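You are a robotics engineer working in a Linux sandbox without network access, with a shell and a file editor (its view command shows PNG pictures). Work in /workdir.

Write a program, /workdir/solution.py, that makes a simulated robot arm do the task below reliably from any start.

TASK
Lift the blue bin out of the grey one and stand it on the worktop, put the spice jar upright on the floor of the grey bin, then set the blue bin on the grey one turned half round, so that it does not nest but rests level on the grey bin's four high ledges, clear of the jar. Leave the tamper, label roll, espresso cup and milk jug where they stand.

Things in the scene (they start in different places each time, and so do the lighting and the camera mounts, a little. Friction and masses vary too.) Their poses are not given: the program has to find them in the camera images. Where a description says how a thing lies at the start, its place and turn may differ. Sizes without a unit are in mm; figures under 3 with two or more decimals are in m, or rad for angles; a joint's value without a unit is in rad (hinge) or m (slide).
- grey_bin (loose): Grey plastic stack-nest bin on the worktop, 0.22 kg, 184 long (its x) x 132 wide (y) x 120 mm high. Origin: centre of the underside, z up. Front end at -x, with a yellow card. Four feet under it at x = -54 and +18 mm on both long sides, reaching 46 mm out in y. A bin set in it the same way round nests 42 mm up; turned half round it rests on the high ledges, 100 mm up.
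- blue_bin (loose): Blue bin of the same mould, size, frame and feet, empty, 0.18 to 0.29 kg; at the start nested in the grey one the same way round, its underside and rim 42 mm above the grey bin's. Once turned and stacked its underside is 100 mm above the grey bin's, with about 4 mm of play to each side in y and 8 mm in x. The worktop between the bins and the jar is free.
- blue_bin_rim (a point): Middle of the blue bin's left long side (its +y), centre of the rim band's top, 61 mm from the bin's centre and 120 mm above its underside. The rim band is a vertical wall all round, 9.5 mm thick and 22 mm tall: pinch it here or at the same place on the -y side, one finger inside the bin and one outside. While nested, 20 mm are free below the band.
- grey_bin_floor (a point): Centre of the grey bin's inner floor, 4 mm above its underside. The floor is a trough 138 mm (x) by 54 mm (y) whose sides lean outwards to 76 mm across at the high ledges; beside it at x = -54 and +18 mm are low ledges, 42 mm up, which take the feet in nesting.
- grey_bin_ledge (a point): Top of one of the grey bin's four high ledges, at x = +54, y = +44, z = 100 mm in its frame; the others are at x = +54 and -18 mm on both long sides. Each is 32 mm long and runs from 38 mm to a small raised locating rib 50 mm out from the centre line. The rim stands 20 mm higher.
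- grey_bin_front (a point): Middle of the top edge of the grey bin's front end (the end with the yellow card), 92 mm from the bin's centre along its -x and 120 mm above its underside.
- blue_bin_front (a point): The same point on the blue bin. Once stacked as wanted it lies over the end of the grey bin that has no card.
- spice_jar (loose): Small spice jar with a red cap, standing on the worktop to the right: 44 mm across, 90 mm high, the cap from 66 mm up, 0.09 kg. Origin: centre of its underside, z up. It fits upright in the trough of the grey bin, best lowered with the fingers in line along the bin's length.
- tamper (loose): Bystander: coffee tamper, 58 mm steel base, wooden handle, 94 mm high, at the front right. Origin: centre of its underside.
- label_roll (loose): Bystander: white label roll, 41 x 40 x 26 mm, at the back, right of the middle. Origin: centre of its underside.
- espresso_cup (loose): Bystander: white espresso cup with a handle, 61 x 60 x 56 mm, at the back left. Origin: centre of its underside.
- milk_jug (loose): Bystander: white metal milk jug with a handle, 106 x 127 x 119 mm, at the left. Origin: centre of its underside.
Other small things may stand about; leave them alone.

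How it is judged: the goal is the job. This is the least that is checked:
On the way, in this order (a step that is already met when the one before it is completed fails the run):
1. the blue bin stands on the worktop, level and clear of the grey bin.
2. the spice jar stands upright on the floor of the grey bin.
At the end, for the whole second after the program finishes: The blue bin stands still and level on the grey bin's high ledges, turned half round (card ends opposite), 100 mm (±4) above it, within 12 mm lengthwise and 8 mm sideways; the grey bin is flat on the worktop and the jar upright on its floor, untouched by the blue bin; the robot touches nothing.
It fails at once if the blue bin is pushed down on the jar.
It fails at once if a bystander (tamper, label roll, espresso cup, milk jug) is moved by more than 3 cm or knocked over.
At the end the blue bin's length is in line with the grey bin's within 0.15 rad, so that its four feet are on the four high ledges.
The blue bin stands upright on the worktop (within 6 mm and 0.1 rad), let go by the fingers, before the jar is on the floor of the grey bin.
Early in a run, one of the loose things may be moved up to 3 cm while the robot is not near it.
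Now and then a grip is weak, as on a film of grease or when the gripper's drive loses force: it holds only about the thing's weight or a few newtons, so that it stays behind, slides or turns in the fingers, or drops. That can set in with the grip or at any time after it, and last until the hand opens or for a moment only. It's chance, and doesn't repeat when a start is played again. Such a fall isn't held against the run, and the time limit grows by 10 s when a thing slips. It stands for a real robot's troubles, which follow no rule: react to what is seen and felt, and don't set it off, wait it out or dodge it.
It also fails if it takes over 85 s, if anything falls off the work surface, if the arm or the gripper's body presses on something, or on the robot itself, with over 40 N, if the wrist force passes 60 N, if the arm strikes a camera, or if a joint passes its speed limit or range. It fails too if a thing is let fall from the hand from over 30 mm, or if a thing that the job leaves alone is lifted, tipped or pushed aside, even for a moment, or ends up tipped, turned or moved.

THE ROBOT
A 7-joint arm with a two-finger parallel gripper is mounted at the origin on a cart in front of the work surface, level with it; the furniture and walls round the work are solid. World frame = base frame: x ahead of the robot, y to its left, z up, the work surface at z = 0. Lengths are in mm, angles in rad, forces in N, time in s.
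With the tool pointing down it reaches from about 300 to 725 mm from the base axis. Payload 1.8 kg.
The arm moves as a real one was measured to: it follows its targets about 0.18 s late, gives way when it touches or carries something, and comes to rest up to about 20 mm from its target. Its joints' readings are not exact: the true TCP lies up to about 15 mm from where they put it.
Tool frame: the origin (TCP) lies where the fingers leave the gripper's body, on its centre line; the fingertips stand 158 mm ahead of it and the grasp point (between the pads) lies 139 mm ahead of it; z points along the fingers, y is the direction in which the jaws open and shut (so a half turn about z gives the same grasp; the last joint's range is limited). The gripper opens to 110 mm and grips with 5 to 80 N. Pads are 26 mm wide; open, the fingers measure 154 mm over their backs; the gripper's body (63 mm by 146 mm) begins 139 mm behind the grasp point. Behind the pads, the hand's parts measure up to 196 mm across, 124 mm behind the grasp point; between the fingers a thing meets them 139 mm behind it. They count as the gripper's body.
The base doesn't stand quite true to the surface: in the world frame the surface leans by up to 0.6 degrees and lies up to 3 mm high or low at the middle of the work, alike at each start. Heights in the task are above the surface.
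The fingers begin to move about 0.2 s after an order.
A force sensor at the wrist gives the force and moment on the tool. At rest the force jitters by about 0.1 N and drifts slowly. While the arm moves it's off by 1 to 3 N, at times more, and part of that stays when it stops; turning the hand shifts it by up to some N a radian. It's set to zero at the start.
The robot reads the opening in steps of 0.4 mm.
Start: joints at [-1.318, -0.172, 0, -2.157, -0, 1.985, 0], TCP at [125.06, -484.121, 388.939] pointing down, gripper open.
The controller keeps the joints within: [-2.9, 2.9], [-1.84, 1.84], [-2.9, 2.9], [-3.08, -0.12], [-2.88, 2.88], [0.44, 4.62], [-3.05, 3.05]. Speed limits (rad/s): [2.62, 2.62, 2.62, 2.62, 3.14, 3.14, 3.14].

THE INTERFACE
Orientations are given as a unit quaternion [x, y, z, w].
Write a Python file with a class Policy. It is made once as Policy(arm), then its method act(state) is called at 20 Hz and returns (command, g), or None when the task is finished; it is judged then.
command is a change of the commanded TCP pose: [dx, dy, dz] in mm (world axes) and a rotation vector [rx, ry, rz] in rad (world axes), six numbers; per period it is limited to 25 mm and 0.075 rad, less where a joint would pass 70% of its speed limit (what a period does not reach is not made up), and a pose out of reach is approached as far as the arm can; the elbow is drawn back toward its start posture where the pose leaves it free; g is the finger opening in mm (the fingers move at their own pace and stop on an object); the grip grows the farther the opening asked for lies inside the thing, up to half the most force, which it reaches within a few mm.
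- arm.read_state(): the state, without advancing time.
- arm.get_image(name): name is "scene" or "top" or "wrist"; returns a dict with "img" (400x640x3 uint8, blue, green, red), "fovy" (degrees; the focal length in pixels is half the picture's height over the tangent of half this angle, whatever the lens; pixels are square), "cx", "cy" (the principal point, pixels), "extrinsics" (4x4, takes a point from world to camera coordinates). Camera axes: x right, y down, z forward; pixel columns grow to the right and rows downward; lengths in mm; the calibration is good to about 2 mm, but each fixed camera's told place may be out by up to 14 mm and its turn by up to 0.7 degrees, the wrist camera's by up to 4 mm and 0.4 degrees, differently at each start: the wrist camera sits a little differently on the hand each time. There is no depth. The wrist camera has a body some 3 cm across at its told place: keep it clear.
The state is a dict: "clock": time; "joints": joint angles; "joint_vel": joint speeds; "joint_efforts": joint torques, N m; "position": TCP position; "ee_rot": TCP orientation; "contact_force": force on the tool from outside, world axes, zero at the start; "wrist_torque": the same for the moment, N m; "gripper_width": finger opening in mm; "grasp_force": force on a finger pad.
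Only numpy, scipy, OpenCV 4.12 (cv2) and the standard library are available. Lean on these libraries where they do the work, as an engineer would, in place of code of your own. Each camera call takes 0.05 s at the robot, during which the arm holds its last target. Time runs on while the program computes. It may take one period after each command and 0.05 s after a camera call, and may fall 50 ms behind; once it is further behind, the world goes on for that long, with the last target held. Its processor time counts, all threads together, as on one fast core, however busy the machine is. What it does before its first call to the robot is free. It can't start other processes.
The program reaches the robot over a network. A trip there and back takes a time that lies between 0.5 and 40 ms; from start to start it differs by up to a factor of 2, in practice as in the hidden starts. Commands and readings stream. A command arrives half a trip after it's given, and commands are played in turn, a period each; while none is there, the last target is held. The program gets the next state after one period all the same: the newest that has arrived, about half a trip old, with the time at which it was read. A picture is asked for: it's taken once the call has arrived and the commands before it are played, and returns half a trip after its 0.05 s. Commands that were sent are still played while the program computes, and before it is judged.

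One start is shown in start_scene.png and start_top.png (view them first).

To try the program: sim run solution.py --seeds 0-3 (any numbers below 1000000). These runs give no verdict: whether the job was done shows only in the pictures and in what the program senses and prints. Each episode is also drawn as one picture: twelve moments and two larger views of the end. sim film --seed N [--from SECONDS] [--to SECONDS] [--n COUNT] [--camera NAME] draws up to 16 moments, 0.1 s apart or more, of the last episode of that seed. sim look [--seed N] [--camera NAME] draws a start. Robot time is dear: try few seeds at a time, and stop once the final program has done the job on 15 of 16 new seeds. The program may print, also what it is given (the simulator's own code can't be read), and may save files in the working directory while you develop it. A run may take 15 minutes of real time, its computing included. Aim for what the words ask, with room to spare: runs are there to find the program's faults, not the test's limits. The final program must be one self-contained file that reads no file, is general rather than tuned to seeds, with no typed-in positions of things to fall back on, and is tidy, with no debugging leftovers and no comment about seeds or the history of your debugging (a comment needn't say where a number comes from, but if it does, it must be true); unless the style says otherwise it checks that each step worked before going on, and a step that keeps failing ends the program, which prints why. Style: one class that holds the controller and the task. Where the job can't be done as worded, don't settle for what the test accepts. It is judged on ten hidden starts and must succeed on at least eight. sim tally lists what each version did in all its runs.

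```bash
cd /workdir; ls -la; sim --help; nproc; python3 -c "import scipy,cv2;print(scipy.__version__,cv2.__version__)"
```

View /workdir/start_scene.png

View /workdir/start_top.png

```text
total 700
drwxr-xr-x  3 agent agent   4096 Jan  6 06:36 .
drwxr-xr-x 23 root  root    4096 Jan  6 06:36 ..
drwxr-xr-x  2 agent agent   4096 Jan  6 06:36 pics
-rw-r--r--  1 agent agent 356426 Jan  1  1970 start_scene.png
-rw-r--r--  1 agent agent 340688 Jan  1  1970 start_top.png
usage: sim [-h] {run,look,film,tally} ...

positional arguments:
  {run,look,film,tally}

options:
  -h, --help            show this help message and exit
4
1.16.1 4.12.0
```

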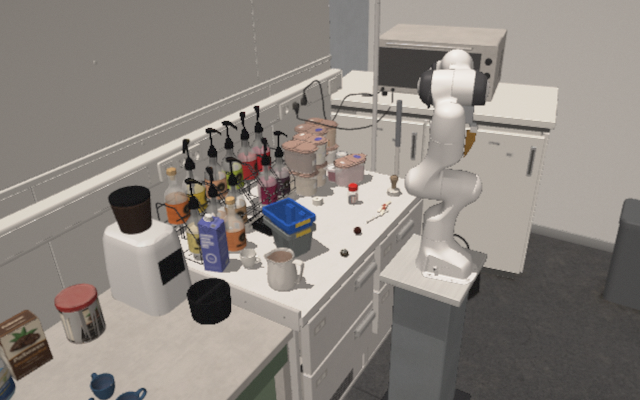

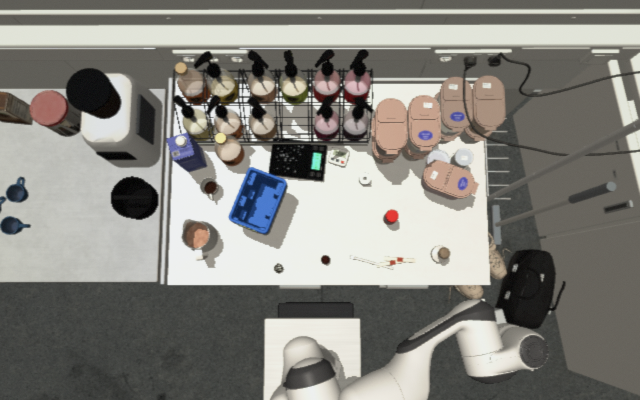

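```bash
cd /workdir; for c in run look film tally; do sim $c --help; done; ls pics; sim look --seed 1; sim look --seed 2 --camera top; sim look --seed 1 --camera wrist
```

```text
usage: sim run [-h] [--seeds SEEDS] [--film] program

positional arguments:
  program

options:
  -h, --help     show this help message and exit
  --seeds SEEDS
  --film
usage: sim look [-h] [--seed SEED] [--camera CAMERA]

options:
  -h, --help       show this help message and exit
  --seed SEED
  --camera CAMERA
usage: sim film [-h] [--seed SEED] [--from START] [--to STOP] [--n N]
                [--camera CAMERA]

options:
  -h, --help       show this help message and exit
  --seed SEED
  --from START
  --to STOP
  --n N
  --camera CAMERA
usage: sim tally [-h] [program]

positional arguments:
  program

options:
  -h, --help  show this help message and exit
picture: /workdir/pics/look_1.png
picture: /workdir/pics/look_2.png
picture: /workdir/pics/look_3.png
```

View /workdir/pics/look_1.png

View /workdir/pics/look_2.png

View /workdir/pics/look_3.png

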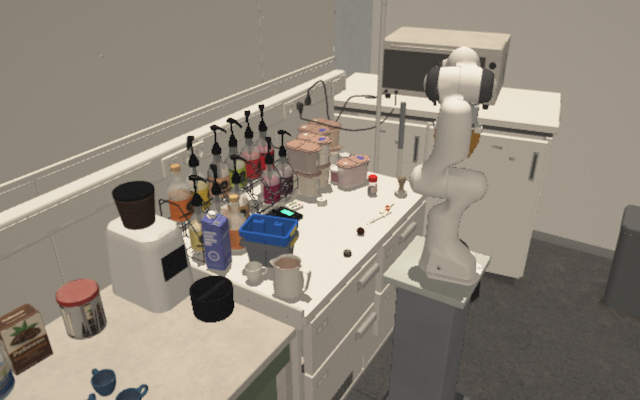

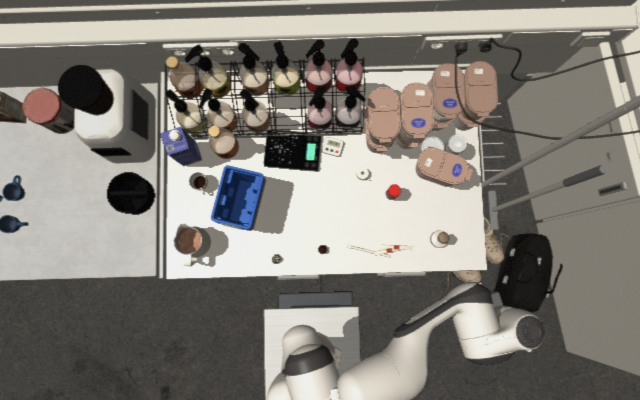

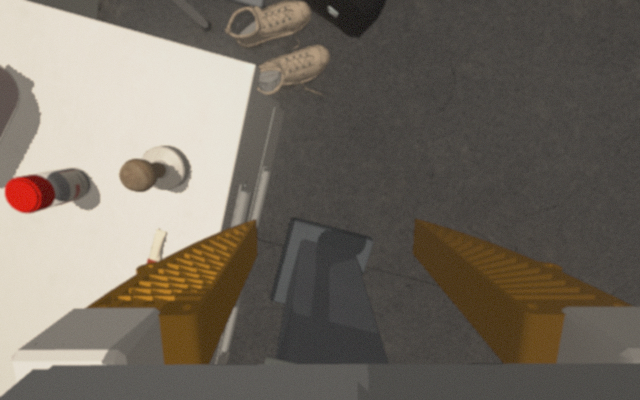

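```bash
cd /workdir; for s in 3 4 5 6 7 8 9 10 11 12 13 14; do sim look --seed $s --camera top; done; python3 -c "
import cv2,numpy as np
ims=[cv2.imread(f'pics/look_{i}.png')[60:310,140:520] for i in range(4,16)]
ims=[cv2.resize(i,None,fx=1.5,fy=1.5,interpolation=cv2.INTER_CUBIC) for i in ims]
cv2.imwrite('m.png',np.vstack([np.hstack(ims[i:i+3]) for i in range(0,12,3)]))"
```

View /workdir/m.png

```text
picture: /workdir/pics/look_4.png
picture: /workdir/pics/look_5.png
picture: /workdir/pics/look_6.png
picture: /workdir/pics/look_7.png
picture: /workdir/pics/look_8.png
picture: /workdir/pics/look_9.png
picture: /workdir/pics/look_10.png
picture: /workdir/pics/look_11.png
picture: /workdir/pics/look_12.png
picture: /workdir/pics/look_13.png
picture: /workdir/pics/look_14.png
picture: /workdir/pics/look_15.png
```

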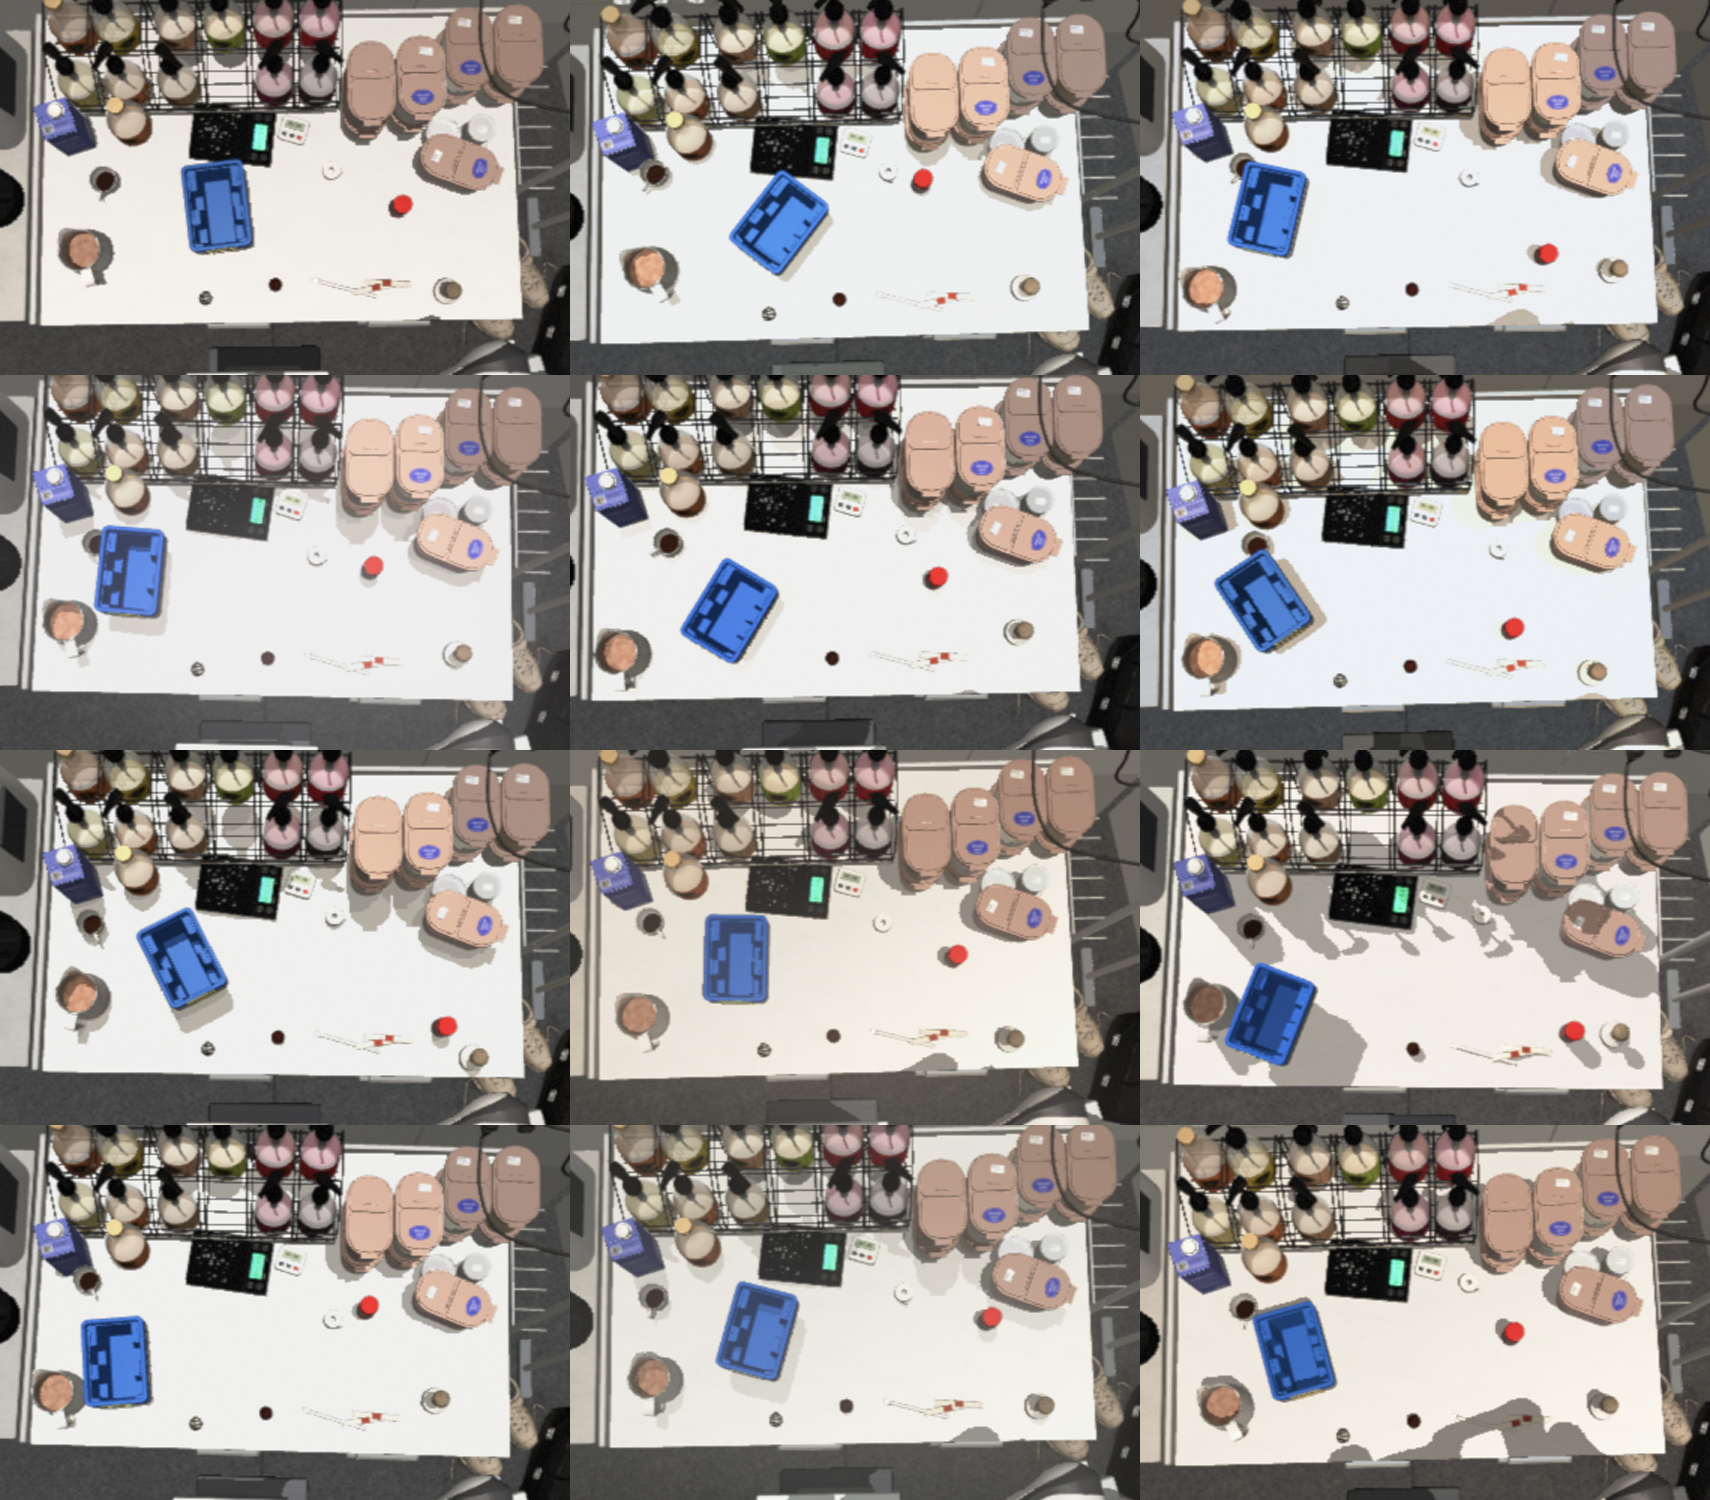

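```bash
cd /workdir; mkdir -p dev; cat > dev/probe.py <<'E'
import numpy as np, cv2, pickle
from scipy.spatial.transform import Rotation as R
class Policy:
    def __init__(s,arm):
        s.arm=arm; s.log=[]; s.ims=[]; s.g=110; s.gen=s.run()
    def act(s,st):
        s.st=st
        try: c=next(s.gen)
        except StopIteration:
            pickle.dump((s.log,s.ims),open('/workdir/dev/probe.pkl','wb')); return None
        s.log.append((st,s.p.copy(),s.r.as_quat(),s.g))
        return c,s.g
    def snap(s,n):
        im=s.arm.get_image(n); s.ims.append((n,im,s.arm.read_state())); return im
    def move(s,p,r,T,w=20):
        p0,r0=s.p.copy(),s.r; rv=(r*r0.inv()).as_rotvec(); n=int(T*20)
        for i in range(1,n+1):
            u=i/n; u=u*u*(3-2*u)
            pp=p0+(np.array(p)-p0)*u; rr=R.from_rotvec(rv*u)*r0
            c=np.r_[pp-s.p,(rr*s.r.inv()).as_rotvec()]; s.p,s.r=pp,rr
            yield c
        for i in range(w): yield np.zeros(6)
        print(round(s.st['clock'],2),'err',np.round(s.st['position']-s.p,1),np.round((R.from_quat(s.st['ee_rot'])*s.r.inv()).as_rotvec(),3),np.round(s.st['joints'],2),np.round(s.st['contact_force'],1))
    def run(s):
        np.set_printoptions(suppress=True,precision=3)
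        print(s.st); s.p=np.array(s.st['position'],float); s.r=R.from_quat(s.st['ee_rot']); print(s.r.as_matrix())
        for n in ('top','scene','wrist'):
            im=s.snap(n); print(n,im['fovy'],im['cx'],im['cy'],'\n',np.linalg.inv(im['extrinsics']))
        T=np.eye(4);T[:3,:3]=s.r.as_matrix();T[:3,3]=s.p
        print(np.linalg.inv(T)@np.linalg.inv(im['extrinsics']))
        im=s.ims[0][1]; h=cv2.cvtColor(im['img'],cv2.COLOR_BGR2HSV)
        m=cv2.inRange(h,(100,130,40),(115,255,255)); n,l,stt,c=cv2.connectedComponentsWithStats(m); c=c[1+np.argmax(stt[1:,4])]
        f=200/np.tan(np.radians(im['fovy']/2)); C=np.linalg.inv(im['extrinsics']); d=C[:3,:3]@[(c[0]-im['cx'])/f,(c[1]-im['cy'])/f,1]
        b=C[:3,3]+d*(162-C[2,3])/d[2]; print('bin',b)
        r0=s.r; y0=np.arctan2(r0.as_matrix()[1,0],r0.as_matrix()[0,0]); print('yaw',y0)
        rz=lambda a:R.from_rotvec([0,0,a])*r0
        k=np.round((y0+1.318)/(np.pi/2))*np.pi/2-y0
        print(k)
        yield from s.move([430,-200,430],rz(0.9),2,10); s.snap('wrist')
        yield from s.move([b[0]-30,b[1]-60,430],rz(k),2); s.snap('wrist'); s.snap('top')
        s.g=40
        yield from s.move([b[0],b[1]-60,360],rz(k),1); s.snap('wrist')
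        for d in ([3,0,0],[0,3,0],[0,0,3],[-3,0,0],[0,-3,0],[0,0,-3]):
            yield from s.move(s.p+d,s.r,.1,14)
        s.g=10
        yield from s.move([b[0],b[1],400],rz(k+1.5),1.6); s.snap('wrist')
        yield from s.move([b[0],b[1]+40,400],rz(k+3.1),1.6); s.snap('wrist'); s.snap('scene')
E
sim run dev/probe.py --seeds 1
```

```text
seed 1: ran (19.42 s)
  peaks (forces smoothed over 0.04 s; joint_speed as a share of its limit): {'wrist_N': 1.12, 'joint_speed': 0.45}
  printed:
    {'clock': 0.0, 'joints': array([-1.318, -0.162,  0.   , -2.156,  0.   ,  1.985, -0.   ]), 'joint_vel': array([-0.002,  0.   ,  0.002,  0.001,  0.001,  0.002,  0.   ]), 'joint_efforts': array([ -0.113, -28.784,  -0.287,  25.966,   0.758,   2.842,  -0.032]), 'position': array([ 125.251, -484.831,  384.13 ]), 'ee_rot': array([ 0.791, -0.612, -0.004, -0.003]), 'contact_force': array([0., 0., 0.]), 'wrist_torque': array([ 0.007, -0.015,  0.004]), 'grasp_force': 0.0, 'gripper_width': 110.376}
    [[ 0.25  -0.968 -0.002]
     [-0.968 -0.25   0.009]
     [-0.009  0.    -1.   ]]
    top 41.4185632644789 322.1807494814455 205.44361805076625 
     [[  -0.019   -0.994    0.107  282.205]
     [  -1.       0.019    0.001  -40.582]
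     [  -0.003   -0.107   -0.994 1778.692]
     [   0.       0.       0.       1.   ]]
    scene 41.53698794697175 323.9049993976838 200.16332550157077 
     [[  -0.853   -0.239    0.465 -473.972]
     [  -0.522    0.408   -0.749 1572.055]
     [  -0.011   -0.881   -0.473 1107.355]
     [   0.       0.       0.       1.   ]]
    wrist 62.94179702933854 311.99560309611655 202.8270206058317 
     [[  -0.968   -0.244   -0.056  160.905]
     [  -0.25     0.944    0.215 -547.921]
     [   0.       0.222   -0.975  446.928]
     [   0.       0.       0.       1.   ]]
    [[ -0.     -0.977  -0.213  69.422]
     [  1.     -0.      0.    -18.74 ]
     [ -0.     -0.213   0.977 -63.44 ]
     [  0.      0.      0.      1.   ]]
    bin [520.313 321.627 162.   ]
    yaw -1.3179852845689004
    1.3179852845689004
    2.68 err [ 1.2  1.3 -4.4] [-0.006 -0.02  -0.017] [-0.73 -0.28  0.27 -2.17  0.08  1.9  -0.06] [1.3 2.8 0. ]
    5.74 err [ 0.2  0.6 -3.6] [ 0.015 -0.012  0.014] [ 0.1  -0.02  0.39 -1.89  0.02  1.88  0.46] [1.  4.7 0.3]
    7.87 err [ 0.8  0.3 -2.4] [-0.     0.015  0.012] [ 0.28  0.11  0.19 -1.9  -0.01  1.99  0.46] [1.2 4.5 0.1]
    8.73 err [-1.1 -0.9 -2.7] [-0.004  0.012  0.009] [ 0.33  0.11  0.14 -1.9  -0.01  1.99  0.46] [ 1.2  4.5 -0. ]
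    9.53 err [-1.9 -2.  -2.8] [-0.007  0.01   0.012] [ 0.36  0.11  0.11 -1.9  -0.01  1.99  0.46] [ 1.2  4.5 -0.1]
    10.33 err [-0.9 -1.6 -4.3] [-0.008  0.005  0.012] [ 0.39  0.11  0.08 -1.9  -0.01  1.99  0.46] [ 1.2  4.4 -0.2]
    11.13 err [ 1.6 -0.6 -4.4] [-0.01   0.005  0.014] [ 0.4   0.11  0.07 -1.9  -0.01  1.99  0.46] [ 1.4  4.6 -0.2]
    11.93 err [ 2.7  0.2 -4.4] [-0.011  0.004  0.009] [ 0.42  0.11  0.05 -1.9  -0.01  1.99  0.46] [ 1.4  4.4 -0.1]
    12.73 err [ 2.8  0.  -1.4] [-0.012  0.004  0.009] [ 0.42  0.11  0.04 -1.9  -0.01  1.99  0.46] [1.2 4.4 0.1]
    15.33 err [-1.1  0.3 -3.4] [ 0.017 -0.008 -0.016] [ 0.47  0.16  0.09 -1.74 -0.01  1.91 -0.92] [-3.3  6.4 -0.1]
    17.99 err [-1.7  0.1 -3.7] [ 0.01   0.008 -0.016] [ 0.51  0.23  0.11 -1.65 -0.02  1.88 -2.46] [-5.5  2.   0.1]
seed 1 drawn, picture: /workdir/pics/film_1_1.png
1 run
```

```bash
cd /workdir; python3 -c "
import pickle,cv2,numpy as np
log,ims=pickle.load(open('dev/probe.pkl','rb'))
w=[i[1]['img'] for i in ims if i[0]=='wrist'][1:]+[ims[-1][1]['img']]
cv2.imwrite('m.png',np.vstack([np.hstack(w[i:i+2]) for i in range(0,6,2)]))
cv2.imwrite('m2.png',cv2.resize(w[2],None,fx=2.5,fy=2.5,interpolation=cv2.INTER_CUBIC))
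np.set_printoptions(suppress=True,precision=1,linewidth=150)
for st,p,q,g in log[48:135:2]: print(round(st['clock'],3),p,st['position']-p,st['gripper_width'],st['contact_force'])
"; python3 -c "import matplotlib"
```

View /workdir/m.png

View /workdir/m2.png

```text
2.583 [ 430. -200.  430.] [ 1.5  1.8 -4.6] 109.99800000000002 [ 1.4  3.2 -0.1]
2.683 [ 430.1 -199.1  430. ] [ 1.1  0.5 -4.4] 109.99800000000002 [1.3 2.8 0. ]
2.842 [ 431.  -192.6  430. ] [ 0.1 -5.8 -3.9] 109.99800000000002 [ 1.3  3.1 -0.1]
2.942 [ 432.6 -180.2  430. ] [ -1.2 -17.4  -3.8] 109.99800000000002 [0.8 2.4 0.3]
3.042 [ 434.9 -162.5  430. ] [ -2.4 -31.6  -3.8] 109.99800000000002 [ 1.1  1.7 -0.1]
3.142 [ 437.8 -140.4  430. ] [ -2.4 -45.7  -4. ] 109.99800000000002 [1.1 2.2 0.3]
3.242 [ 441.2 -114.5  430. ] [ -1.3 -58.5  -4.3] 109.99800000000002 [ 1.3  2.7 -1.4]
3.342 [445.  -85.4 430. ] [  0.5 -69.2  -4. ] 109.99800000000002 [ 0.6  1.8 -0.8]
3.442 [449.1 -53.9 430. ] [  2.2 -76.4  -3.3] 109.99800000000002 [2.1 1.7 1.7]
3.542 [453.4 -20.7 430. ] [  3.1 -80.   -2.6] 109.99800000000002 [ 0.1  2.4 -1. ]
3.642 [457.9  13.5 430. ] [  2.9 -81.2  -2. ] 109.99800000000002 [ 2.6  2.8 -1.9]
3.742 [462.4  48.1 430. ] [  1.7 -81.1  -1.5] 109.99800000000002 [3.3 3.7 0.4]
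3.842 [466.9  82.4 430. ] [ -1.4 -80.   -2.3] 109.99800000000002 [ 1.7  4.5 -0.3]
3.942 [471.2 115.6 430. ] [ -6.5 -78.4  -3.7] 109.99800000000002 [-0.   3.4 -3.1]
4.042 [475.3 147.  430. ] [-11.6 -75.9  -3.5] 109.99800000000002 [ 1.2  5.  -0.3]
4.142 [479.1 176.1 430. ] [-15.1 -71.5  -2.2] 109.99800000000002 [1.8 5.1 0.8]
4.242 [482.5 202.  430. ] [-17.1 -65.   -1. ] 109.99800000000002 [ 1.2  4.3 -0.4]
4.342 [485.4 224.2 430. ] [-17.5 -57.5  -0.3] 109.99800000000002 [1.5 4.5 0.9]
4.442 [487.7 241.8 430. ] [-16.5 -49.   -0.4] 109.99800000000002 [1.  4.5 0.8]
4.542 [489.3 254.2 430. ] [-14.4 -38.6  -0.9] 109.99800000000002 [2.2 5.1 1. ]
4.642 [490.2 260.8 430. ] [-11.3 -26.2  -1.7] 109.99800000000002 [2.4 4.9 0.3]
4.742 [490.3 261.6 430. ] [ -7.8 -12.4  -2.7] 109.99800000000002 [2.1 5.4 0.1]
4.842 [490.3 261.6 430. ] [-5.  -2.4 -3.8] 109.99800000000002 [1.7 5.8 0.2]
4.942 [490.3 261.6 430. ] [-2.7  1.9 -4.6] 109.99800000000002 [ 1.3  5.1 -0. ]
5.042 [490.3 261.6 430. ] [-1.   1.9 -4.9] 109.99800000000002 [1.1 4.8 0.1]
5.142 [490.3 261.6 430. ] [ 0.   0.7 -4.6] 109.99800000000002 [1.4 4.3 0.4]
5.242 [490.3 261.6 430. ] [ 0.5  0.  -4.2] 109.99800000000002 [1.3 4.8 0.2]
5.342 [490.3 261.6 430. ] [ 0.6  0.1 -4. ] 109.99800000000002 [1.2 4.7 0.2]
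5.442 [490.3 261.6 430. ] [ 0.4  0.3 -3.9] 109.99800000000002 [1.2 4.6 0.3]
5.542 [490.3 261.6 430. ] [ 0.3  0.6 -3.8] 109.99800000000002 [1.3 4.7 0.3]
5.642 [490.3 261.6 430. ] [ 0.2  0.6 -3.7] 109.99800000000002 [1.2 4.6 0.1]
5.742 [490.5 261.6 429.5] [ 0.   0.6 -3.1] 109.99800000000002 [1.  4.7 0.3]
5.967 [492.1 261.6 425.7] [-1.6  0.5  0.7] 109.99800000000002 [0.9 4.6 0.2]
6.067 [495.  261.6 419.1] [-4.4  0.4  7.4] 109.99800000000002 [1.1 4.5 0.6]
6.167 [498.8 261.6 410.3] [-7.8  0.1 15.1] 86.94 [0.9 4.5 0.5]
6.267 [503.1 261.6 400.2] [-11.1  -0.6  21.7] 50.652 [0.8 4.8 0.9]
6.367 [507.6 261.6 389.8] [-13.6  -1.5  26.1] 41.202000000000005 [ 0.5  4.6 -0.3]
6.467 [511.9 261.6 379.7] [-13.5  -1.6  27.9] 40.068 [ 1.1  4.3 -0.2]
6.567 [515.6 261.6 370.9] [-11.6  -1.3  26.6] 40.068 [0.9 5.  0.3]
6.667 [518.5 261.6 364.3] [-9.  -1.  22.2] 40.068 [0.9 4.1 0.4]
6.767 [520.1 261.6 360.5] [-5.9 -0.7 15.3] 40.068 [ 1.3  4.2 -0.1]
6.867 [520.3 261.6 360. ] [-2.5 -0.5  7. ] 40.068 [ 2.1  5.  -0.7]
6.967 [520.3 261.6 360. ] [-0.2 -0.2  1.1] 40.068 [ 1.2  4.9 -0.1]
7.067 [520.3 261.6 360. ] [ 0.6 -0.  -1.5] 40.068 [ 1.7  4.2 -0.6]
Traceback (most recent call last):
  File "<string>", line 1, in <module>
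    import matplotlib
ModuleNotFoundError: No module named 'matplotlib'
```

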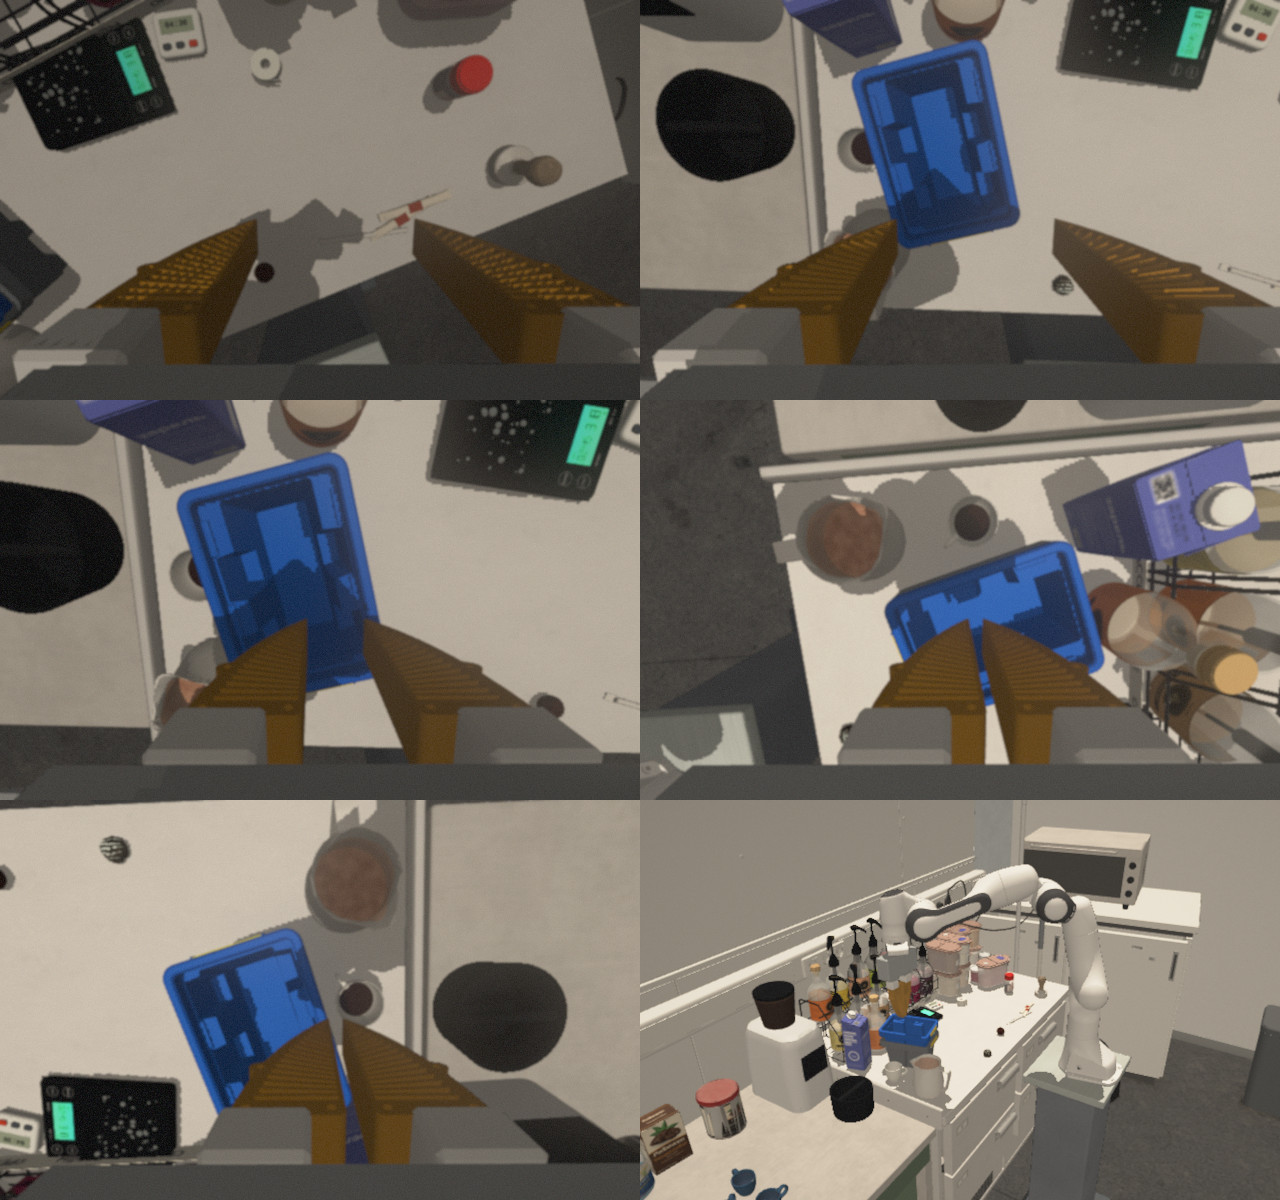

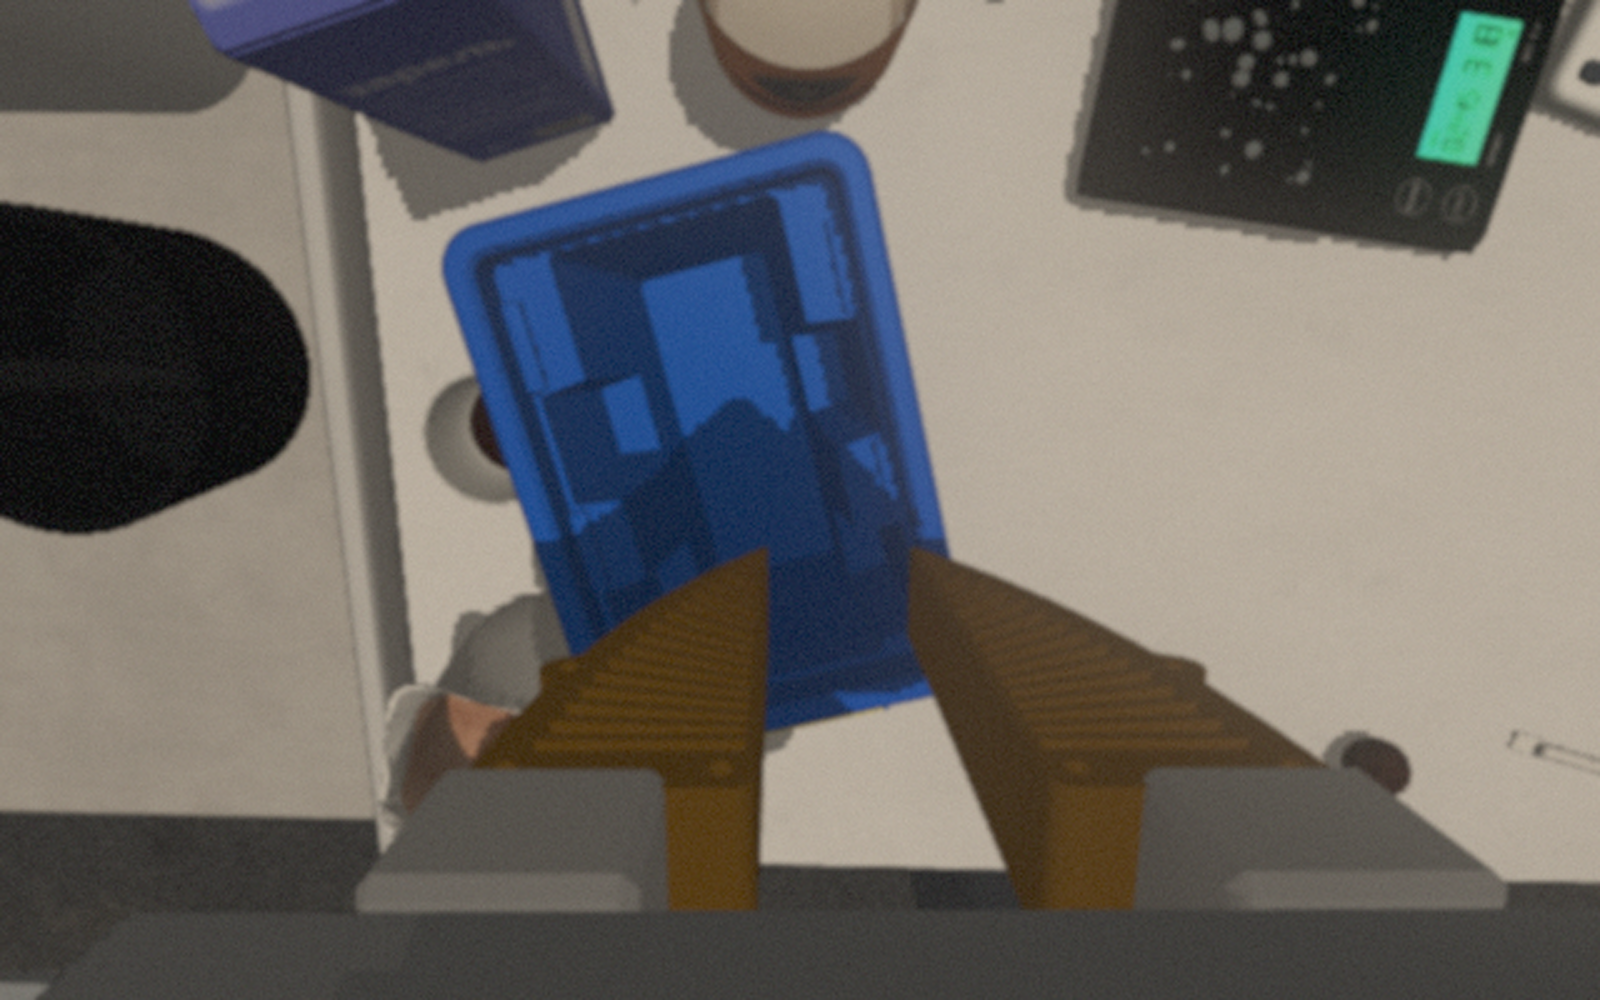

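```bash
cd /workdir; for s in 3 4 5 6 7 8; do sim look --seed $s --camera wrist; done; python3 -c "
import cv2,numpy as np
ims=[cv2.imread(f'pics/look_{i}.png') for i in range(16,22)]
cv2.imwrite('m.png',np.vstack([np.hstack(ims[i:i+2]) for i in range(0,6,2)]))"
cat > dev/fit0.py <<'E'
import pickle,cv2,numpy as np
from scipy.spatial.transform import Rotation as R
from scipy.optimize import least_squares
np.set_printoptions(suppress=True,precision=2,linewidth=150)
log,ims=pickle.load(open('dev/probe.pkl','rb'))
def sd(p,r):
    q=np.abs(p)-[92-r,66-r]; return np.linalg.norm(np.maximum(q,0),axis=1)+np.minimum(q.max(1),0)-r
for n,im,st in ims:
    if n=='scene':continue
    I=im['img'].astype(np.float32); b=np.minimum(I[...,0]-I[...,2],2.2*(I[...,1]-I[...,2]))
    m=(cv2.resize(b,None,fx=4,fy=4,interpolation=cv2.INTER_CUBIC)>30).astype(np.uint8)
    cs,_=cv2.findContours(m,0,1)
    if not cs: continue
    c=max(cs,key=cv2.contourArea)[:,0]
    if len(c)<600: continue
    c=(c+.5)/4-.5
    f=200/np.tan(np.radians(im['fovy']/2)); C=np.linalg.inv(im['extrinsics'])
    d=np.c_[(c-[im['cx'],im['cy']])/f,np.ones(len(c))]@C[:3,:3].T
    def res(x):
        P=C[:3,3]+d*((x[2]-C[2,3])/d[:,2])[:,None]
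        return sd((P[:,:2]-x[:2])@np.array([[np.cos(x[3]),-np.sin(x[3])],[np.sin(x[3]),np.cos(x[3])]]),x[4])
    o=least_squares(res,[520,320,162,.25,14],loss='cauchy',f_scale=1)
    print(n,o.x,np.median(abs(o.fun)),C[:3,3])
    if n=='wrist':
        E=im['extrinsics'];T=np.eye(4);T[:3,:3]=R.from_quat(st['ee_rot']).as_matrix();T[:3,3]=st['position']
        w=st['gripper_width']/2
        P=(E@T@np.array([[13,-w,158,1],[13,w,158,1],[0,w,158,1]]).T)[:3].T; print(P[:,:2]/P[:,2:]*f+[im['cx'],im['cy']])
E
python3 dev/fit0.py
```

View /workdir/m.png

```text
picture: /workdir/pics/look_16.png
picture: /workdir/pics/look_17.png
picture: /workdir/pics/look_18.png
picture: /workdir/pics/look_19.png
picture: /workdir/pics/look_20.png
picture: /workdir/pics/look_21.png
top [521.19 322.04 161.18   0.26  14.05] 0.4730339374961803 [ 282.21  -40.58 1778.69]
wrist [535.52 303.59 136.1    0.26 -70.86] 8.386644257997204 [559.54 280.91 490.26]
[[260.11 214.17]
 [417.52 214.13]
 [416.26 231.95]]
wrist [491.11 333.19 419.4    0.15 -25.43] 1.0690460001683277e-06 [591.86 281.52 419.4 ]
[[310.21 214.09]
 [367.53 214.09]
 [366.87 231.91]]
wrist [537.53 291.65 142.89   0.25 -77.31] 4.5716851183406675 [506.1  392.15 460.57]
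[[331.8  214.24]
 [345.86 214.24]
 [345.45 232.06]]
wrist [547.46 293.65 160.39   0.25  13.38] 0.34836031331079376 [448.17 346.43 459.5 ]
[[331.57 214.31]
 [345.63 214.31]
 [345.23 232.12]]
```

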